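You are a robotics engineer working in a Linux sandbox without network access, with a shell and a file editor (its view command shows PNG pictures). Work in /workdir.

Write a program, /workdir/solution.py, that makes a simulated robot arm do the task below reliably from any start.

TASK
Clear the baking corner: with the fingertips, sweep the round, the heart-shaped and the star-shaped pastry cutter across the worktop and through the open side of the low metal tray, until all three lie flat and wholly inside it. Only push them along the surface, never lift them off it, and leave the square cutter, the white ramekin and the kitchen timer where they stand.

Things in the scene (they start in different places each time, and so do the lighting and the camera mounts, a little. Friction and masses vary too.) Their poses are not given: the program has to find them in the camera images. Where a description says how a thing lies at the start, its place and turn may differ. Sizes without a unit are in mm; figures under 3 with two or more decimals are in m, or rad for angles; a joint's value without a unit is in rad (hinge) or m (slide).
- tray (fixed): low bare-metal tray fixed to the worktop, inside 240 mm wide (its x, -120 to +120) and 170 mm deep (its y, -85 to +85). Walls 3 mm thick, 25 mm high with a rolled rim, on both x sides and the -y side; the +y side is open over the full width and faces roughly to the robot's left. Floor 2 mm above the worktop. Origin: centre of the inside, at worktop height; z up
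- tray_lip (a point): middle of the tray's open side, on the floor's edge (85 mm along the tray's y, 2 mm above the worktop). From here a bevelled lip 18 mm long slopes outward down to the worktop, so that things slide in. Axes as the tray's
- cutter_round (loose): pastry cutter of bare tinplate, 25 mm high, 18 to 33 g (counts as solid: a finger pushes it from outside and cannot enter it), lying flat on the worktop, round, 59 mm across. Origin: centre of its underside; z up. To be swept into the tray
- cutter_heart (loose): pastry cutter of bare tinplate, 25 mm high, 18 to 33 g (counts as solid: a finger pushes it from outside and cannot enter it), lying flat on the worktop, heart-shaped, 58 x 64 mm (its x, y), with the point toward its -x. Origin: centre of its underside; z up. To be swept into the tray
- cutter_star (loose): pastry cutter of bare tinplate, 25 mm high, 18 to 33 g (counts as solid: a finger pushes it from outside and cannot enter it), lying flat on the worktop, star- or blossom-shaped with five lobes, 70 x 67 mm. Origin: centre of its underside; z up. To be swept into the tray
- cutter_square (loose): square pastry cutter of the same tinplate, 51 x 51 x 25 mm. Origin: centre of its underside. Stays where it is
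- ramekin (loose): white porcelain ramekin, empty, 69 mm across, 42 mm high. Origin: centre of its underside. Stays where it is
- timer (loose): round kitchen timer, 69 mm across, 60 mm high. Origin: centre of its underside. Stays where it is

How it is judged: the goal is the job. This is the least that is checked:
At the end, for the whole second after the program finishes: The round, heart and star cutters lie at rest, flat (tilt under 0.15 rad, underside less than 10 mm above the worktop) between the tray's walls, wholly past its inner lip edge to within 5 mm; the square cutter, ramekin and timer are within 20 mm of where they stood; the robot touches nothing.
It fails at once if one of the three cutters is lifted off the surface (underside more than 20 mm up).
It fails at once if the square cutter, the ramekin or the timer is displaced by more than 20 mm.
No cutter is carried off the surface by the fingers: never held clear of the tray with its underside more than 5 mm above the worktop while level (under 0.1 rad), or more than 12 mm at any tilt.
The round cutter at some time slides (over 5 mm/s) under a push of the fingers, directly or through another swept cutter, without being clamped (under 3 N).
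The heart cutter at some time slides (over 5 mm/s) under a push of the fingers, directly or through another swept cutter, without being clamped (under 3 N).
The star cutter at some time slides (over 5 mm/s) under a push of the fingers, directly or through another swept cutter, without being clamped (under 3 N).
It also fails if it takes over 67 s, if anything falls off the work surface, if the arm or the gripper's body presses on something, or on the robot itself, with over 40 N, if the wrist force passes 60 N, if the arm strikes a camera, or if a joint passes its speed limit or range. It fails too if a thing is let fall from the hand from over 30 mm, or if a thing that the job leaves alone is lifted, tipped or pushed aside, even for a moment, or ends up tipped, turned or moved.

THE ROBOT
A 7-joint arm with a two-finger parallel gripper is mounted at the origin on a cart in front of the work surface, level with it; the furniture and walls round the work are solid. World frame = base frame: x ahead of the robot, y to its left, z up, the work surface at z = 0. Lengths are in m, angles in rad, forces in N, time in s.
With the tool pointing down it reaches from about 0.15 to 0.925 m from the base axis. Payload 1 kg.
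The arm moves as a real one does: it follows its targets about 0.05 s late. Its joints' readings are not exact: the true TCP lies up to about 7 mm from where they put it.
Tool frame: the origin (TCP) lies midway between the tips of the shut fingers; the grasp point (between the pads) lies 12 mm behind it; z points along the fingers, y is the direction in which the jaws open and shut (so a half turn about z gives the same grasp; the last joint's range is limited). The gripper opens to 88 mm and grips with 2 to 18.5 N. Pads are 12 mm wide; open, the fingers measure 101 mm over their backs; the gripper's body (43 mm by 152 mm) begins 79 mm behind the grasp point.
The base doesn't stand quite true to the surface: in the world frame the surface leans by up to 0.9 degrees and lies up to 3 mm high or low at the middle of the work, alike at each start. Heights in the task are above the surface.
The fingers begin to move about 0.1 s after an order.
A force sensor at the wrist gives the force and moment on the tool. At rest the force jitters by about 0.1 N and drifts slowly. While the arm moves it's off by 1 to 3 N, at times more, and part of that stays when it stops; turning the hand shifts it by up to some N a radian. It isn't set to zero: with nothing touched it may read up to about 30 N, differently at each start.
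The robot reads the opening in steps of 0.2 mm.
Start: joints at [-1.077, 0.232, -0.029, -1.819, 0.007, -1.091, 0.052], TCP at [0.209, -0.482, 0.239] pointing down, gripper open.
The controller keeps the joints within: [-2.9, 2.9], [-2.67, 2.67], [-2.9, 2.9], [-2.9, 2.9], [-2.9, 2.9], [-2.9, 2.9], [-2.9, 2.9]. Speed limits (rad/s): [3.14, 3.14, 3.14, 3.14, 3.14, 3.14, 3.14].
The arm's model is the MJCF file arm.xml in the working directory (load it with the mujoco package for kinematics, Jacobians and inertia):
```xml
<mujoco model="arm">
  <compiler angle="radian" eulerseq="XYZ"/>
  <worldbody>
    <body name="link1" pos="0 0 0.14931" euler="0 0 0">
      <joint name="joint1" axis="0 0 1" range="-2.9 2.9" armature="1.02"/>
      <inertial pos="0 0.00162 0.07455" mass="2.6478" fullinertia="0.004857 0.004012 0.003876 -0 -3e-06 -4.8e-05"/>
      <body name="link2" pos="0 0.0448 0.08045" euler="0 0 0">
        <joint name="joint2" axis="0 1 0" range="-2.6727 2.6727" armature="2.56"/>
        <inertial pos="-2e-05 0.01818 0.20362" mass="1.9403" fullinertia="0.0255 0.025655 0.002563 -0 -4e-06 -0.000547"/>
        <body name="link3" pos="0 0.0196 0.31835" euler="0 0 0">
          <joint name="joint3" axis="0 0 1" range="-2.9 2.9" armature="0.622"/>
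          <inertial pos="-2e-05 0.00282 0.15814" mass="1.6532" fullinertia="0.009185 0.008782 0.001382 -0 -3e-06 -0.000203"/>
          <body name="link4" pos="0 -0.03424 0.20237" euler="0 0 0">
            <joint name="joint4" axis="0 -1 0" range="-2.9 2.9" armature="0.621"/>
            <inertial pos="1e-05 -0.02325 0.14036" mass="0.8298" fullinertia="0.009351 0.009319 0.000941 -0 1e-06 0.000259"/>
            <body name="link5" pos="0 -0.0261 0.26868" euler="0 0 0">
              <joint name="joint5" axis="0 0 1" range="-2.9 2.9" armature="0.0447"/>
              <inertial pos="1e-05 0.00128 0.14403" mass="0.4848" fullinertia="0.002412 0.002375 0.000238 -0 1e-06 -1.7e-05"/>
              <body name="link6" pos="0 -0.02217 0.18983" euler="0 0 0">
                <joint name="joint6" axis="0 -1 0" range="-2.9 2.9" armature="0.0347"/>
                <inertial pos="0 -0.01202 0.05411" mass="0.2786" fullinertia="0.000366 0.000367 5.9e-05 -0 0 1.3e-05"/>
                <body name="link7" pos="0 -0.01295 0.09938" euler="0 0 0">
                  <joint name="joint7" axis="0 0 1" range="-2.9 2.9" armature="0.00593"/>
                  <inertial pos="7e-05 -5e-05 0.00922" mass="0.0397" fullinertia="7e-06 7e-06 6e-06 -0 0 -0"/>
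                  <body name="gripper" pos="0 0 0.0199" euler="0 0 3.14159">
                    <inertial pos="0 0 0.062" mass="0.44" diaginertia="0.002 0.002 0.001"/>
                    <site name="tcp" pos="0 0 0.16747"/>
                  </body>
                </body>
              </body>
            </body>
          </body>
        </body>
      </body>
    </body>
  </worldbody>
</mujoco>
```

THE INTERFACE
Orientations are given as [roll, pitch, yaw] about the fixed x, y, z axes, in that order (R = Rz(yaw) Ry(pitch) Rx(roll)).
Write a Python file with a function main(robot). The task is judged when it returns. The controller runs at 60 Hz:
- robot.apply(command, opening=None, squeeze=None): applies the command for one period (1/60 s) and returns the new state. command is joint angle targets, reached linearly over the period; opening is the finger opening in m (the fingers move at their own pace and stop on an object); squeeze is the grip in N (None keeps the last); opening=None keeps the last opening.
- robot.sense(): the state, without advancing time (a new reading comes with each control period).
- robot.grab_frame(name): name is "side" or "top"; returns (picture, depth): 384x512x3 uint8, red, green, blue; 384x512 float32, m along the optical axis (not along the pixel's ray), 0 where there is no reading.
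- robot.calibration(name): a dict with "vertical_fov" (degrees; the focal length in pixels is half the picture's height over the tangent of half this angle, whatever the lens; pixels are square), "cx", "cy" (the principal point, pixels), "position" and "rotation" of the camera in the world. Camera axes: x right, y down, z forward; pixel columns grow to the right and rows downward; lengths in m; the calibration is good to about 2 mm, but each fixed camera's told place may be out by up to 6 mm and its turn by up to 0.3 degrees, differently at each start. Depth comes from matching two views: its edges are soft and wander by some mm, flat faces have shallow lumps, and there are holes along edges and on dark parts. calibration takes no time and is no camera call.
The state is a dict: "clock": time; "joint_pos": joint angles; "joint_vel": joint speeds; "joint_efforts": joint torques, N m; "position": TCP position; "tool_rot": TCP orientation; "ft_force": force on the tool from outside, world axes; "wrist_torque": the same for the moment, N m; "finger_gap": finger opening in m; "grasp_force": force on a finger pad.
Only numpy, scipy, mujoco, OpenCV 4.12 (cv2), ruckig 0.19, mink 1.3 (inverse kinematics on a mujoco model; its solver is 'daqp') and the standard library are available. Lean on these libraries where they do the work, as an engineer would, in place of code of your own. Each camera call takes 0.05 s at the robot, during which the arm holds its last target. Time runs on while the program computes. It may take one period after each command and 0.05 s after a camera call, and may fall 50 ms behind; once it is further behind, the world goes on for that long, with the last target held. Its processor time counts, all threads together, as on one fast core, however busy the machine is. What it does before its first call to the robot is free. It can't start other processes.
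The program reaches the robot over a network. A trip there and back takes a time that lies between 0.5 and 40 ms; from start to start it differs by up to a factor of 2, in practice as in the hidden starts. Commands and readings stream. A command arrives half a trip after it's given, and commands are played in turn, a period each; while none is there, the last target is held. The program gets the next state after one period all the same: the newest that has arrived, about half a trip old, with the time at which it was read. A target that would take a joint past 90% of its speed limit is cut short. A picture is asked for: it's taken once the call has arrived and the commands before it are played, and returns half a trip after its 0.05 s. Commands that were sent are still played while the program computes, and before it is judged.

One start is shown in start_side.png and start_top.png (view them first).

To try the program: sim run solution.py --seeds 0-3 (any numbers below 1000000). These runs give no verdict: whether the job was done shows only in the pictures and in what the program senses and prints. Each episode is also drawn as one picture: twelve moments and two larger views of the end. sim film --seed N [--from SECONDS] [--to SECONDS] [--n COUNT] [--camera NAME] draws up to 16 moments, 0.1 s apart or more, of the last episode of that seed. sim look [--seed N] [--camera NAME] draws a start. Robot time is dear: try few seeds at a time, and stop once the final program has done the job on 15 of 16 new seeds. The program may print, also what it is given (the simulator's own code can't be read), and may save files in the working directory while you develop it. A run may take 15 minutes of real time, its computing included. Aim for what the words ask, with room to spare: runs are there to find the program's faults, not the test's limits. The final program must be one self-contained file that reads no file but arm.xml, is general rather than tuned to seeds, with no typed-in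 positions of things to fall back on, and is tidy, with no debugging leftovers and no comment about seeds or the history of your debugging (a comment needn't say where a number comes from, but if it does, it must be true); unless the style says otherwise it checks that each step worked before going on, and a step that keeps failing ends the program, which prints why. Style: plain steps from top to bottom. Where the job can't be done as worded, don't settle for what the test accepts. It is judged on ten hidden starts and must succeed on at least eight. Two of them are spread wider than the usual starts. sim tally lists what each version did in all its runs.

View /workdir/start_side.png

View /workdir/start_top.png

```bash
cd /workdir; ls -la; cat arm.xml | head -5; sim --help; nproc; python -V
```

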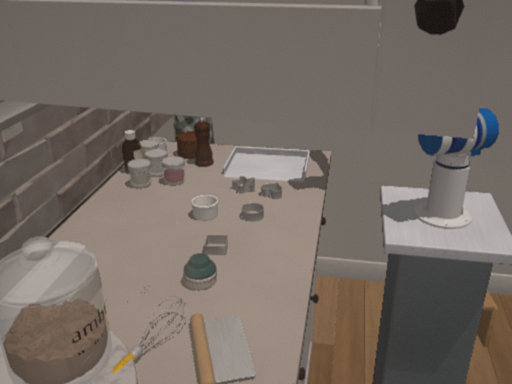

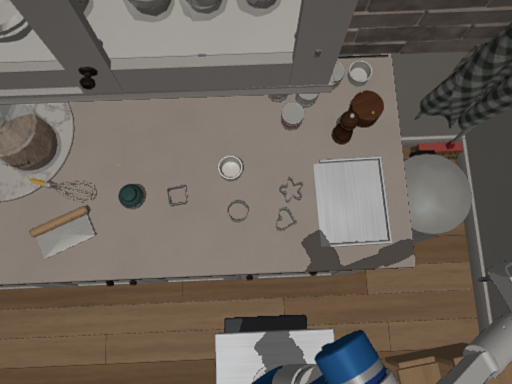

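```text
total 480
drwxr-xr-x  3 agent agent   4096 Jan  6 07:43 .
drwxr-xr-x 23 root  root    4096 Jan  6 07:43 ..
-rw-r--r--  1 agent agent   2384 Jan  1  1970 arm.xml
drwxr-xr-x  2 agent agent   4096 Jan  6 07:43 pics
-rw-r--r--  1 agent agent 253321 Jan  1  1970 start_side.png
-rw-r--r--  1 agent agent 221093 Jan  1  1970 start_top.png
<mujoco model="arm">
  <compiler angle="radian" eulerseq="XYZ"/>
  <worldbody>
    <body name="link1" pos="0 0 0.14931" euler="0 0 0">
      <joint name="joint1" axis="0 0 1" range="-2.9 2.9" armature="1.02"/>
usage: sim [-h] {run,look,film,tally} ...

positional arguments:
  {run,look,film,tally}

options:
  -h, --help            show this help message and exit
4
Python 3.13.15
```

```bash
cd /workdir; sim run --help; sim look --help; sim film --help; mkdir -p data; cat > grab.py <<'E'
import numpy as np, pickle, time, os
def main(robot):
    d={}
    d['s']=robot.sense()
    for n in ('top','side'):
        d[n+'_cal']=robot.calibration(n)
        d[n]=[robot.grab_frame(n) for _ in range(4)]
    k=len(os.listdir('data'))
    print(k,d['s'],d['top_cal'],d['side_cal'])
    pickle.dump(d,open('data/g%d_%d.pkl'%(int(time.time()*1000)%100000000,os.getpid()),'wb'))
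E
sim run grab.py --seeds 0-7; ls data pics
```

```text
usage: sim run [-h] [--seeds SEEDS] [--film] program

positional arguments:
  program

options:
  -h, --help     show this help message and exit
  --seeds SEEDS
  --film
usage: sim look [-h] [--seed SEED] [--camera CAMERA]

options:
  -h, --help       show this help message and exit
  --seed SEED
  --camera CAMERA
usage: sim film [-h] [--seed SEED] [--from START] [--to STOP] [--n N]
                [--camera CAMERA]

options:
  -h, --help       show this help message and exit
  --seed SEED
  --from START
  --to STOP
  --n N
  --camera CAMERA
seed 0: ran (1.85 s)
  peaks (forces smoothed over 0.04 s; joint_speed as a share of its limit): {'wrist_N': 0.01, 'joint_speed': 0.0}
  printed:
    3 {'clock': 0.0, 'joint_pos': array([-1.07750296,  0.23150675, -0.02862827, -1.82031392,  0.00759266,
           -1.09074752,  0.05210242]), 'joint_vel': array([-0.0006258 , -0.0005112 , -0.0004291 ,  0.00011548,  0.00051816,
            0.00109349,  0.00038461]), 'joint_efforts': array([ 7.97520619e-03, -1.33109135e+01, -3.68508467e-01,  5.81450128e+00,
           -2.22819388e-01,  1.88486578e-02,  6.18505256e-03]), 'position': array([ 0.20906211, -0.481108  ,  0.2381237 ]), 'tool_rot': array([-3.14147467e+00,  8.80118267e-04, -1.16098256e+00]), 'ft_force': array([  4.41211532,   8.44661297, -14.14594101]), 'wrist_torque': array([ 0.26732298, -0.0190935 ,  0.06874993]), 'grasp_force': 0.0, 'finger_gap': 0.088057} {'vertical_fov': 43.69255210737781, 'cx': 253.69552076814685, 'cy': 196.22219101000928, 'position': array([0.2240535 , 0.08305956, 1.31881088]), 'rotation': array([-2.92377631, -0.00668126, -1.57504222])} {'vertical_fov': 41.06243014872897, 'cx': 254.40472465768934, 'cy': 188.72150910838255, 'position': array([0.24704154, 1.22331051, 0.60925124]), 'rotation': array([-2.0167709 ,  0.01450895, -2.94607867])}
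seed 1: ran (1.84 s)
  peaks (forces smoothed over 0.04 s; joint_speed as a share of its limit): {'wrist_N': 0.01, 'joint_speed': 0.0}
  printed:
    0 {'clock': 0.0, 'joint_pos': array([-1.07750131,  0.23150826, -0.02863056, -1.82031556,  0.00759313,
           -1.09074317,  0.05209917]), 'joint_vel': array([-0.00051805, -0.00023755,  0.00097671,  0.00075292,  0.00061065,
            0.00053418,  0.00059571]), 'joint_efforts': array([ 8.87622333e-03, -1.33042091e+01, -3.65285406e-01,  5.82248215e+00,
           -2.16847173e-01,  2.14236260e-02,  6.08007932e-03]), 'position': array([ 0.20906206, -0.48110833,  0.23812228]), 'tool_rot': array([-3.14147477e+00,  8.78887118e-04, -1.16098012e+00]), 'ft_force': array([ 1.24859287, -8.07626818, -3.64836611]), 'wrist_torque': array([ 0.02549044, -0.01216457,  0.00754118]), 'grasp_force': 0.0, 'finger_gap': 0.088057} {'vertical_fov': 43.69255210737781, 'cx': 253.69552076814685, 'cy': 196.22219101000928, 'position': array([0.22384286, 0.0723439 , 1.31438672]), 'rotation': array([-2.94807326, -0.00871194, -1.58979333])} {'vertical_fov': 41.06243014872897, 'cx': 254.40472465768934, 'cy': 188.72150910838255, 'position': array([0.26455546, 1.22843275, 0.63247704]), 'rotation': array([-2.03575226,  0.00907295, -2.96285828])}
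seed 2: ran (1.82 s)
  peaks (forces smoothed over 0.04 s; joint_speed as a share of its limit): {'wrist_N': 0.01, 'joint_speed': 0.0}
  printed:
    2 {'clock': 0.0, 'joint_pos': array([-1.0774991 ,  0.23150832, -0.02862951, -1.82031407,  0.00759134,
           -1.09074185,  0.05210027]), 'joint_vel': array([ 5.70370265e-04,  5.64382577e-05,  6.22722170e-04, -4.21706990e-04,
            5.19692029e-04,  1.58208727e-04,  3.67937062e-04]), 'joint_efforts': array([ 7.85425583e-03, -1.33103630e+01, -3.75305697e-01,  5.81442815e+00,
           -2.20982639e-01,  1.93036775e-02, -1.06684111e-03]), 'position': array([ 0.20906376, -0.48110894,  0.23812289]), 'tool_rot': array([-3.14147596e+00,  8.76080471e-04, -1.16097714e+00]), 'ft_force': array([ -0.33018171,  -3.05793911, -12.1460155 ]), 'wrist_torque': array([ 0.08446815, -0.1713207 ,  0.03859011]), 'grasp_force': 0.0, 'finger_gap': 0.088057} {'vertical_fov': 43.69255210737781, 'cx': 253.69552076814685, 'cy': 196.22219101000928, 'position': array([0.21002973, 0.06498179, 1.34325701]), 'rotation': array([-2.92902476e+00,  2.41608155e-03, -1.59532436e+00])} {'vertical_fov': 41.06243014872897, 'cx': 254.40472465768934, 'cy': 188.72150910838255, 'position': array([0.26964894, 1.22335257, 0.62760761]), 'rotation': array([-2.03227052,  0.02480556, -2.94598973])}
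seed 3: ran (1.87 s)
  peaks (forces smoothed over 0.04 s; joint_speed as a share of its limit): {'wrist_N': 0.01, 'joint_speed': 0.0}
  printed:
    1 {'clock': 0.0, 'joint_pos': array([-1.07750069,  0.23150802, -0.02863115, -1.82031426,  0.00759534,
           -1.09074403,  0.05210078]), 'joint_vel': array([ 1.85747206e-04,  2.01863438e-04,  3.57325597e-05, -2.50146216e-04,
            1.62705060e-04, -4.73462449e-04,  2.71846773e-04]), 'joint_efforts': array([ 1.46609929e-02, -1.33075000e+01, -3.71805391e-01,  5.80830532e+00,
           -2.21156942e-01,  2.31950929e-02,  7.47932111e-03]), 'position': array([ 0.20906274, -0.48110836,  0.23812288]), 'tool_rot': array([-3.14147289e+00,  8.78310057e-04, -1.16098270e+00]), 'ft_force': array([3.99410406, 0.00763381, 0.41927792]), 'wrist_torque': array([-0.00726775, -0.0571404 ,  0.02408672]), 'grasp_force': 0.0, 'finger_gap': 0.088057} {'vertical_fov': 43.69255210737781, 'cx': 253.69552076814685, 'cy': 196.22219101000928, 'position': array([0.22529495, 0.0645272 , 1.33822134]), 'rotation': array([-2.94131186e+00, -2.90453689e-04, -1.58305319e+00])} {'vertical_fov': 41.06243014872897, 'cx': 254.40472465768934, 'cy': 188.72150910838255, 'position': array([0.24661136, 1.2208771 , 0.62425011]), 'rotation': array([-2.03673695, -0.02316851, -2.9135569 ])}
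seed 4: ran (1.85 s)
  peaks (forces smoothed over 0.04 s; joint_speed as a share of its limit): {'wrist_N': 0.01, 'joint_speed': 0.0}
  printed:
    4 {'clock': 0.0, 'joint_pos': array([-1.07750092,  0.23150833, -0.02862997, -1.82031294,  0.00759347,
           -1.09074414,  0.05209721]), 'joint_vel': array([-0.000102  , -0.00053325, -0.00015713,  0.00028926,  0.00044531,
           -0.00017273,  0.00026994]), 'joint_efforts': array([ 1.02602545e-02, -1.33157889e+01, -3.74255405e-01,  5.81565767e+00,
           -2.24206867e-01,  2.81299142e-02, -2.69098678e-03]), 'position': array([ 0.20906309, -0.48110903,  0.23812329]), 'tool_rot': array([-3.14147424e+00,  8.77348303e-04, -1.16097734e+00]), 'ft_force': array([-9.96729586, -0.85519825, -3.00256813]), 'wrist_torque': array([-0.02752499,  0.26193107,  0.08218907]), 'grasp_force': 0.0, 'finger_gap': 0.088057} {'vertical_fov': 43.69255210737781, 'cx': 253.69552076814685, 'cy': 196.22219101000928, 'position': array([0.22604293, 0.07053153, 1.31100107]), 'rotation': array([-2.92166797e+00,  8.33614876e-04, -1.64231687e+00])} {'vertical_fov': 41.06243014872897, 'cx': 254.40472465768934, 'cy': 188.72150910838255, 'position': array([0.25357099, 1.2297062 , 0.63299961]), 'rotation': array([-2.02163597, -0.02274306, -2.91913978])}
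seed 5: ran (1.87 s)
  peaks (forces smoothed over 0.04 s; joint_speed as a share of its limit): {'wrist_N': 0.01, 'joint_speed': 0.0}
  printed:
    5 {'clock': 0.0, 'joint_pos': array([-1.07750057,  0.23150658, -0.0286304 , -1.82031677,  0.00759378,
           -1.09074621,  0.05209672]), 'joint_vel': array([-0.00025037, -0.0008592 ,  0.00040521,  0.00010399,  0.0004875 ,
           -0.00095446, -0.00015728]), 'joint_efforts': array([ 1.30566526e-02, -1.33174173e+01, -3.68110695e-01,  5.80521931e+00,
           -2.25416696e-01,  1.76386449e-02,  8.92102628e-03]), 'position': array([ 0.20906197, -0.48110674,  0.23812264]), 'tool_rot': array([-3.14147423e+00,  8.81503187e-04, -1.16097708e+00]), 'ft_force': array([ 1.91893628, -9.92983918, -1.94662242]), 'wrist_torque': array([-0.68030462, -0.07418826, -0.26720419]), 'grasp_force': 0.0, 'finger_gap': 0.088057} {'vertical_fov': 43.69255210737781, 'cx': 253.69552076814685, 'cy': 196.22219101000928, 'position': array([0.20037376, 0.0708847 , 1.34093227]), 'rotation': array([-2.91662837e+00, -1.84203451e-03, -1.60699280e+00])} {'vertical_fov': 41.06243014872897, 'cx': 254.40472465768934, 'cy': 188.72150910838255, 'position': array([0.27555275, 1.21815955, 0.61844719]), 'rotation': array([-2.03875496,  0.02189051, -2.96630239])}
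seed 6: ran (1.89 s)
  peaks (forces smoothed over 0.04 s; joint_speed as a share of its limit): {'wrist_N': 0.01, 'joint_speed': 0.0}
  printed:
    6 {'clock': 0.0, 'joint_pos': array([-1.0775031 ,  0.23150631, -0.02863046, -1.82031497,  0.00759079,
           -1.09074213,  0.05209956]), 'joint_vel': array([ 1.59617399e-04, -5.90930412e-04, -5.39922742e-05,  3.43758756e-04,
            3.12677045e-04, -2.17746438e-04,  3.39716642e-04]), 'joint_efforts': array([ 1.59459308e-02, -1.33045565e+01, -3.68222345e-01,  5.81570399e+00,
           -2.28379210e-01,  2.27402755e-02,  1.39918179e-03]), 'position': array([ 0.20906099, -0.48110951,  0.23812361]), 'tool_rot': array([-3.14147656e+00,  8.75216954e-04, -1.16098112e+00]), 'ft_force': array([-4.39529875, 11.25095535,  1.24966844]), 'wrist_torque': array([ 0.34899896,  0.17525654, -0.3488399 ]), 'grasp_force': 0.0, 'finger_gap': 0.088057} {'vertical_fov': 43.69255210737781, 'cx': 253.69552076814685, 'cy': 196.22219101000928, 'position': array([0.20815098, 0.05216646, 1.34195867]), 'rotation': array([-2.93348834, -0.01269521, -1.51314752])} {'vertical_fov': 41.06243014872897, 'cx': 254.40472465768934, 'cy': 188.72150910838255, 'position': array([0.249818  , 1.21838639, 0.63350715]), 'rotation': array([-2.04687943e+00,  2.87711957e-03, -2.93470897e+00])}
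seed 7: ran (1.85 s)
  peaks (forces smoothed over 0.04 s; joint_speed as a share of its limit): {'wrist_N': 0.01, 'joint_speed': 0.0}
  printed:
    7 {'clock': 0.0, 'joint_pos': array([-1.0775025 ,  0.23150839, -0.02863081, -1.8203174 ,  0.00759349,
           -1.09074568,  0.05209948]), 'joint_vel': array([ 1.44397319e-04, -1.41356161e-04,  7.85826556e-04, -3.06814651e-04,
            4.34232494e-04,  2.63142786e-04, -5.99516402e-06]), 'joint_efforts': array([ 2.17320174e-02, -1.33150119e+01, -3.79372835e-01,  5.82190823e+00,
           -2.24699814e-01,  1.16407196e-02,  6.67781347e-03]), 'position': array([ 0.20906071, -0.48110711,  0.23812147]), 'tool_rot': array([-3.14147475e+00,  8.83375165e-04, -1.16098204e+00]), 'ft_force': array([ 2.36664662, -7.89972062,  0.87076575]), 'wrist_torque': array([-0.19484993, -0.05917557, -0.06580426]), 'grasp_force': 0.0, 'finger_gap': 0.088057} {'vertical_fov': 43.69255210737781, 'cx': 253.69552076814685, 'cy': 196.22219101000928, 'position': array([0.22517255, 0.08125094, 1.31106162]), 'rotation': array([-2.93956629, -0.03003774, -1.58634877])} {'vertical_fov': 41.06243014872897, 'cx': 254.40472465768934, 'cy': 188.72150910838255, 'position': array([0.24885799, 1.20426272, 0.60362099]), 'rotation': array([-2.01609599, -0.01799016, -2.92293625])}
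8 run
data:
g21508801_894.pkl
g21509086_899.pkl
g21509091_895.pkl
g21509177_897.pkl
g21519293_930.pkl
g21519524_933.pkl
g21519696_936.pkl
g21520138_938.pkl

pics:
```

```bash
cd /workdir; cat > view.py <<'E'
import pickle,glob,numpy as np,cv2
from scipy.spatial.transform import Rotation as Rot
def load():
    return [pickle.load(open(f,'rb')) for f in sorted(glob.glob('data/g*.pkl'))]
def cloud(cal,d):
    f=192/np.tan(np.radians(cal['vertical_fov'])/2)
    v,u=np.mgrid[:384,:512]
    P=np.stack([(u-cal['cx'])/f*d,(v-cal['cy'])/f*d,d],-1)
    return P@Rot.from_euler('xyz',cal['rotation']).as_matrix().T+cal['position']
if __name__=='__main__':
    D=load()
    ims=[cv2.resize(d['top'][0][0][60:320,60:450,::-1],None,fx=1.3,fy=1.3,interpolation=cv2.INTER_CUBIC) for d in D]
    cv2.imwrite('a.png',np.vstack([np.hstack(ims[i:i+3]) for i in (0,3)]+[np.hstack(ims[6:8]+[ims[0]*0])]))
    d=D[0]
    out=[]
    for n in ('top','side'):
        P=cloud(d[n+'_cal'],d[n][0][1])
        z=cv2.applyColorMap(np.clip((P[...,2]+.01)/.06*255,0,255).astype(np.uint8),cv2.COLORMAP_JET); z[d[n][0][1]==0]=0
        s=np.s_[110:290,150:430] if n=='top' else np.s_[120:300,100:380]
        out.append(np.hstack([cv2.resize(a[s],None,fx=3,fy=3,interpolation=cv2.INTER_NEAREST) for a in (d[n][0][0][...,::-1],z)]))
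    cv2.imwrite('b.png',np.vstack(out))
E
python view.py
```

View /workdir/a.png

View /workdir/b.png

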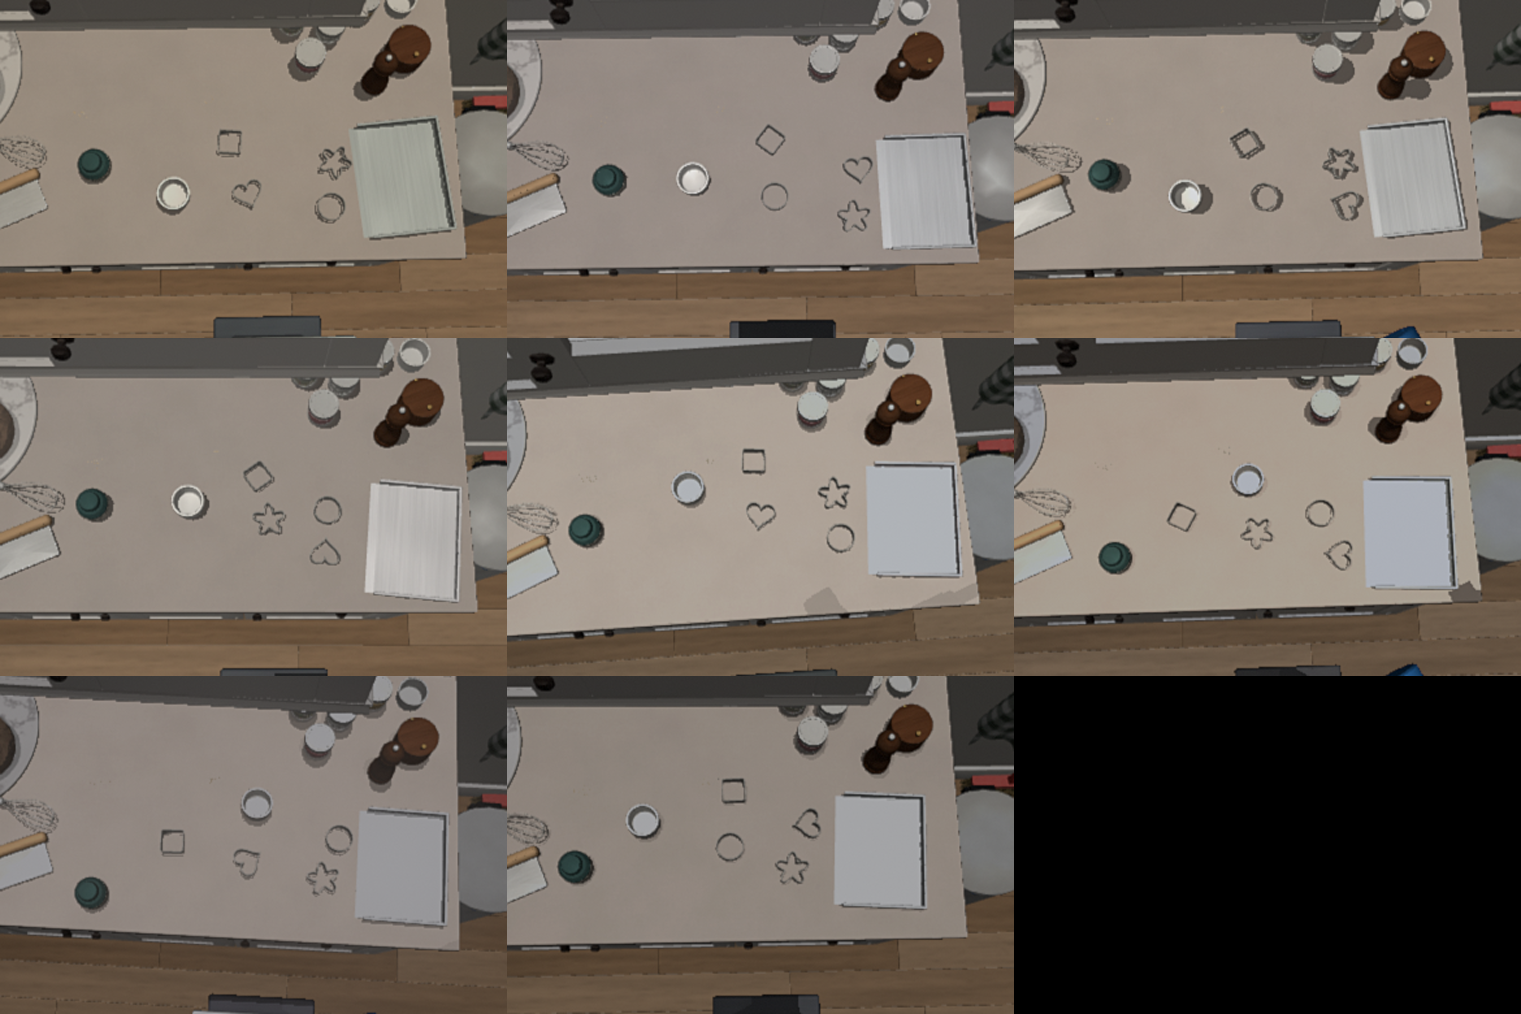

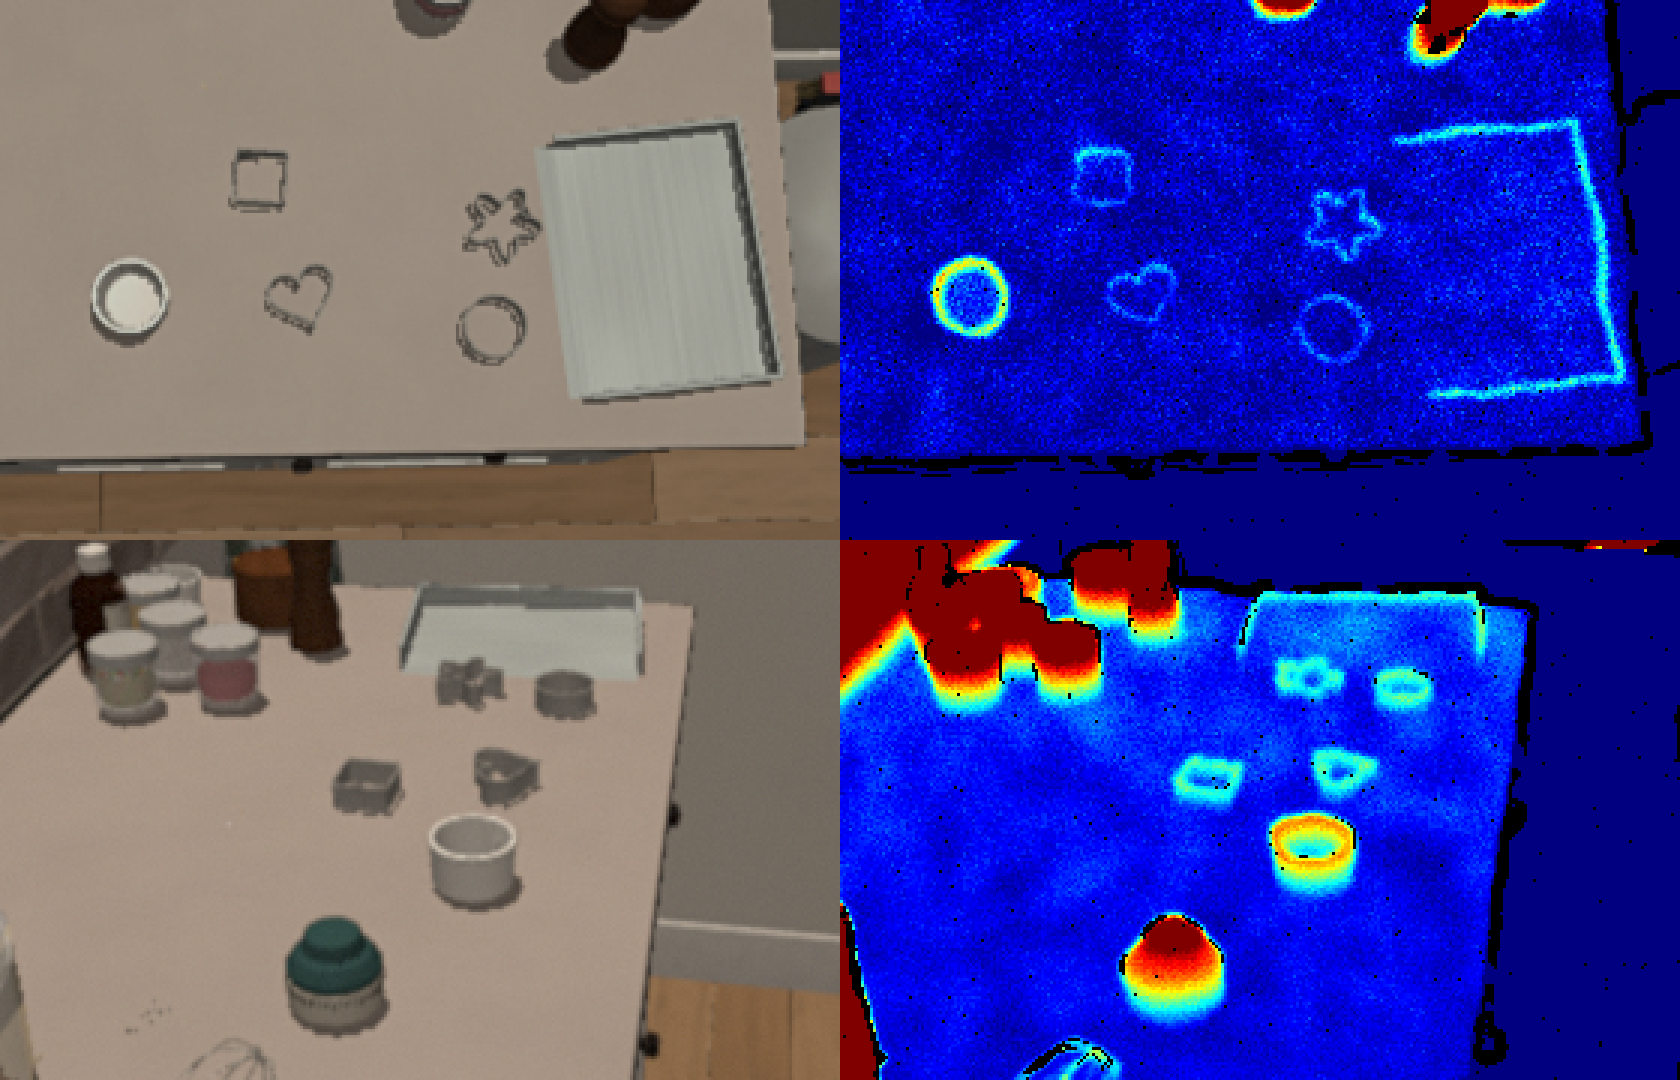

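```bash
cd /workdir; cat > v2.py <<'E'
from view import *
import matplotlib
E
python v2.py 2>&1 | tail -1; cat > v2.py <<'E'
from view import *
D=load()
out=[]
for d in D:
    ds=np.array([f[1] for f in d['top']]); w=(ds>0)
    dm=ds.sum(0)/np.maximum(w.sum(0),1)
    P=cloud(d['top_cal'],dm)
    m=(P[...,0]>.35)&(P[...,0]<.7)&(P[...,1]>-.3)&(P[...,1]<.4)&(abs(P[...,2])<.02)&(dm>0)
    for _ in range(4):
        c=np.linalg.lstsq(np.c_[P[m][:,:2]-[.5,0],np.ones(m.sum())],P[m][:,2],rcond=None)[0]
        h=P[...,2]-(P[...,:2]-[.5,0])@c[:2]-c[2]
        m&=abs(h)<.004
    print(c.round(4),h[m].std(), np.median(ds[:,m].std(0,ddof=1)))
    z=cv2.applyColorMap(np.clip((h+.005)/.03*255,0,255).astype(np.uint8),cv2.COLORMAP_JET)
    out.append(cv2.resize(z[130:270,150:430],None,fx=2.6,fy=2.6,interpolation=cv2.INTER_NEAREST))
cv2.imwrite('a.png',np.vstack([np.hstack(out[i:i+2]) for i in (0,2,4,6)]))
# 3D views
d=D[0]
P=np.vstack([cloud(d[n+'_cal'],d[n][0][1])[d[n][0][1]>0] for n in ('top','side')])
C=np.vstack([d[n][0][0][d[n][0][1]>0] for n in ('top','side')])[:,::-1]
def draw(P,C,a,b,ra,rb,k):
    im=np.full((int((rb[1]-rb[0])*500),int((ra[1]-ra[0])*500),3),255,np.uint8)
    o=np.argsort(P[:,k]);P=P[o];C=C[o]
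    u=((P[:,a]-ra[0])*500).astype(int);v=((rb[1]-P[:,b])*500).astype(int)
    ok=(u>=0)&(u<im.shape[1])&(v>=0)&(v<im.shape[0]); im[v[ok],u[ok]]=C[ok]
    for t in np.arange(-1,1.5,.1):
        x=int((t-ra[0])*500);y=int((rb[1]-t)*500)
        cv2.line(im,(x,0),(x,8),(0,0,255));cv2.putText(im,'%.1f'%t,(x-10,20),0,.35,(0,0,255))
        cv2.line(im,(0,y),(8,y),(0,0,255));cv2.putText(im,'%.1f'%t,(10,y+3),0,.35,(0,0,255))
    return im
m=P[:,2]>-.05
cv2.imwrite('b.png',np.hstack([draw(P[m],C[m],0,1,(-.3,1.1),(-.8,.8),2),draw(P[m&(abs(P[:,1])<.6)],C[m&(abs(P[:,1])<.6)],0,2,(-.3,1.1),(-.2,1.4),1)]))
E
python v2.py
```

View /workdir/a.png

View /workdir/b.png

```text
ModuleNotFoundError: No module named 'matplotlib'
[-0.0005 -0.0038 -0.0059] 0.0016273933624187666 0.002614791
[-0.0022 -0.0115  0.0002] 0.0017000490733898258 0.0026531387
[ 0.0039 -0.0065  0.0008] 0.001716240837159821 0.0026830854
[ 0.0012 -0.0065 -0.0013] 0.001669711153239576 0.0025870972
[-0.0005 -0.0069 -0.0085] 0.0016191424149285657 0.0026107072
[ 0.0011 -0.0069 -0.0059] 0.001661144888718291 0.00270035
[ 0.0015 -0.0103 -0.0008] 0.0016826814965890567 0.0026814584
[ 0.0087 -0.008  -0.0021] 0.001641252838514967 0.0025934447
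Traceback (most recent call last):
  File "/workdir/v2.py", line 32, in <module>
    cv2.imwrite('b.png',np.hstack([draw(P[m],C[m],0,1,(-.3,1.1),(-.8,.8),2),draw(P[m&(abs(P[:,1])<.6)],C[m&(abs(P[:,1])<.6)],0,2,(-.3,1.1),(-.2,1.4),1)]))
                        ~~~~~~~~~^^^^^^^^^^^^^^^^^^^^^^^^^^^^^^^^^^^^^^^^^^^^^^^^^^^^^^^^^^^^^^^^^^^^^^^^^^^^^^^^^^^^^^^^^^^^^^^^^^^^^^^^^^^^^^^^^^^^^^^^
ValueError: all the input array dimensions except for the concatenation axis must match exactly, but along dimension 0, the array at index 0 has size 800 and the array at index 1 has size 799
```

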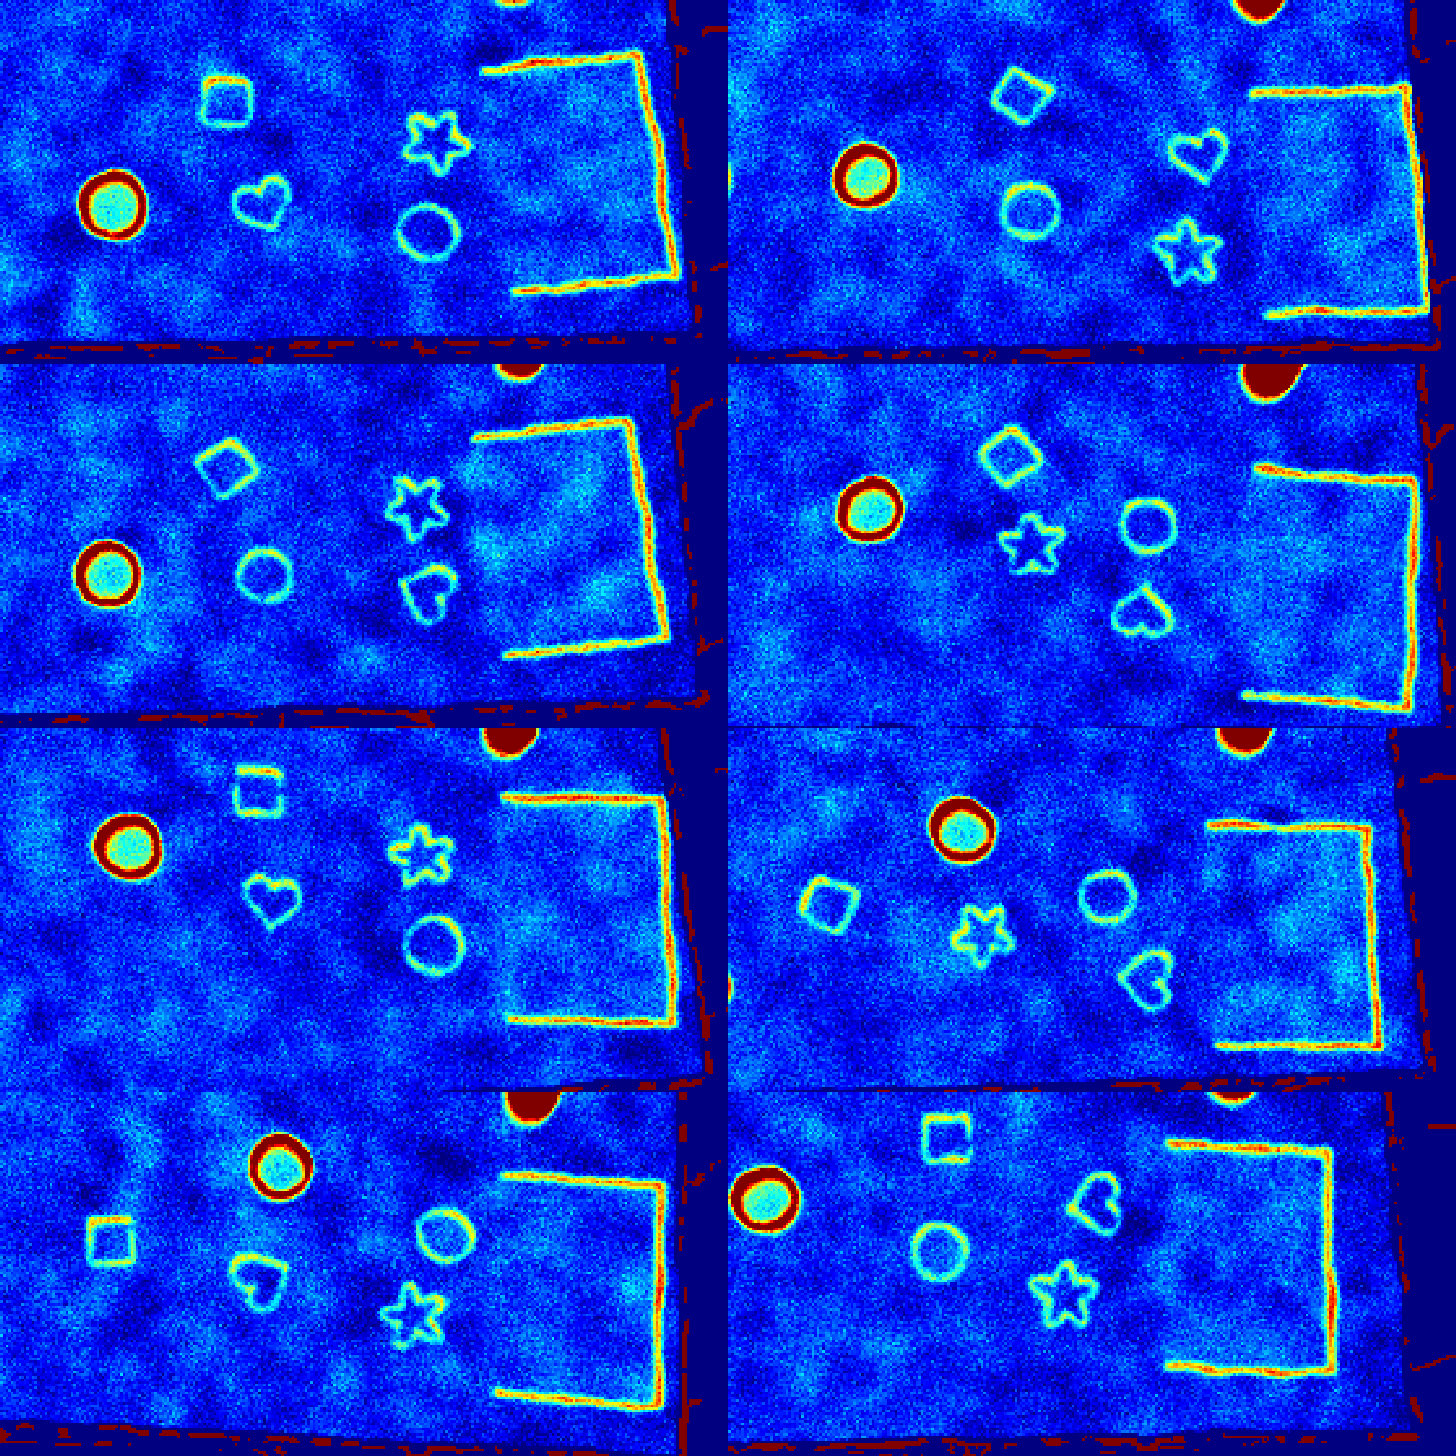

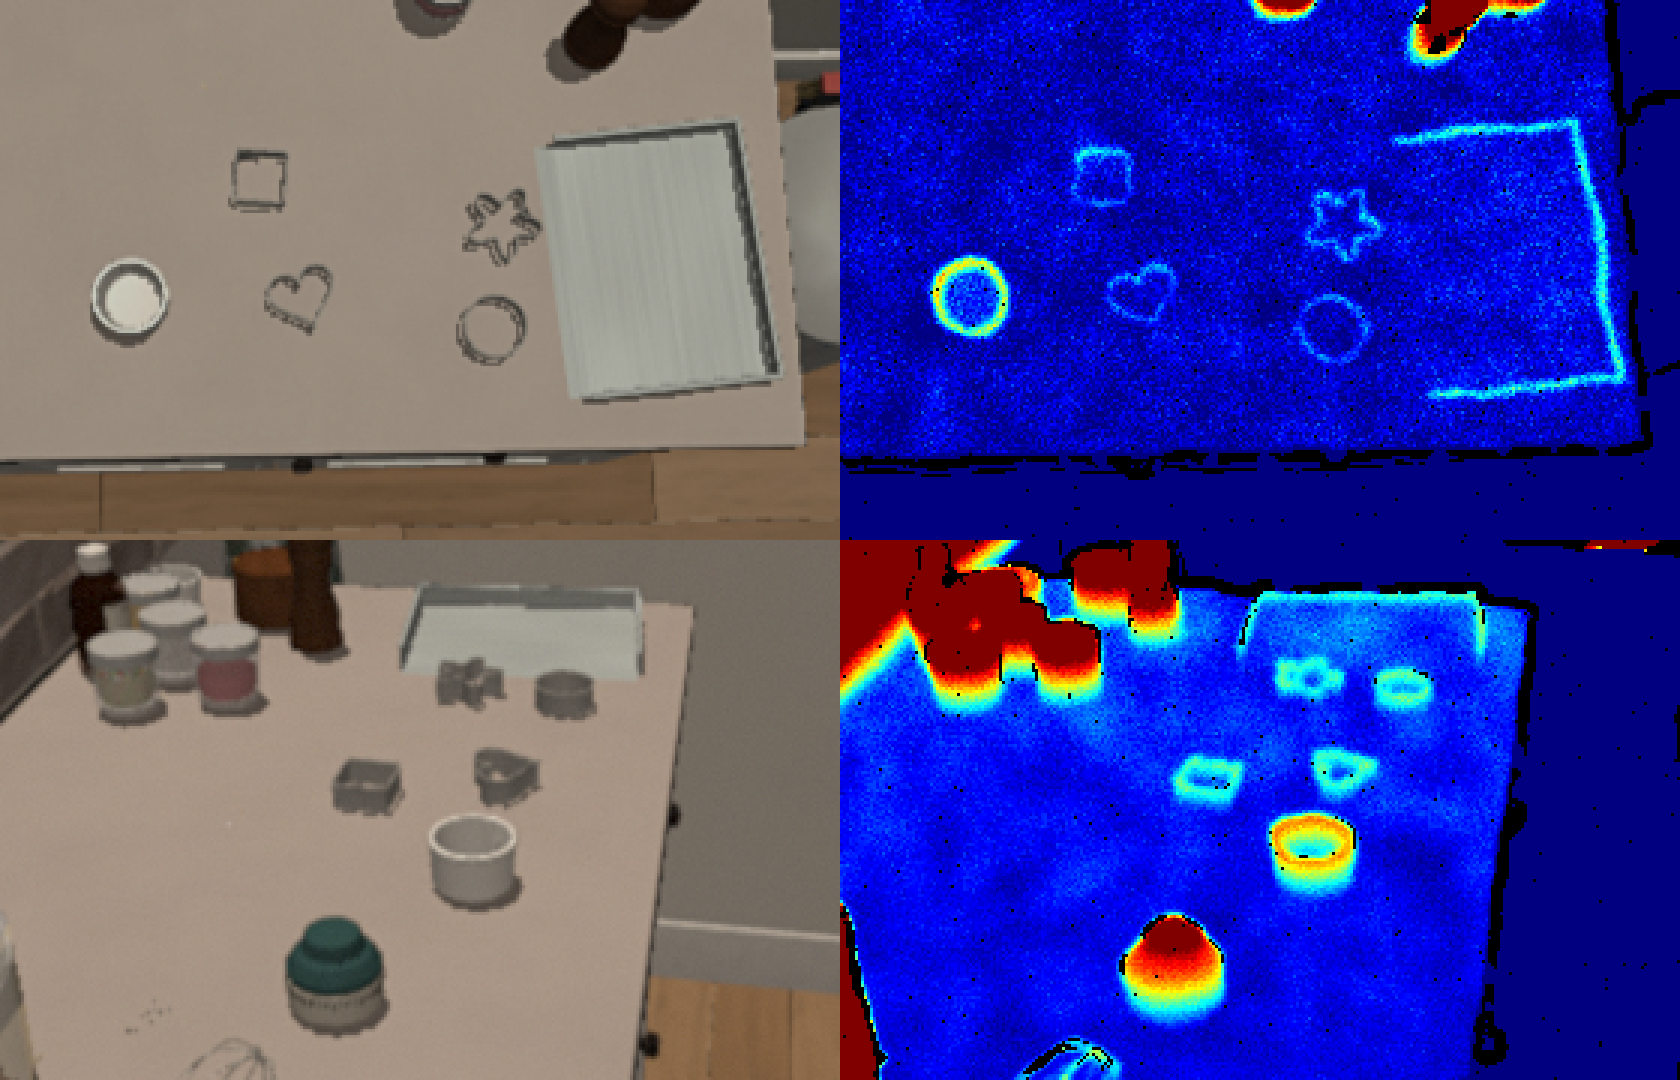

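```bash
cd /workdir; sed -i 's/(-.2,1.4),1)/(-.2,1.401),1)/' v2.py; python v2.py >/dev/null
```

View /workdir/b.png

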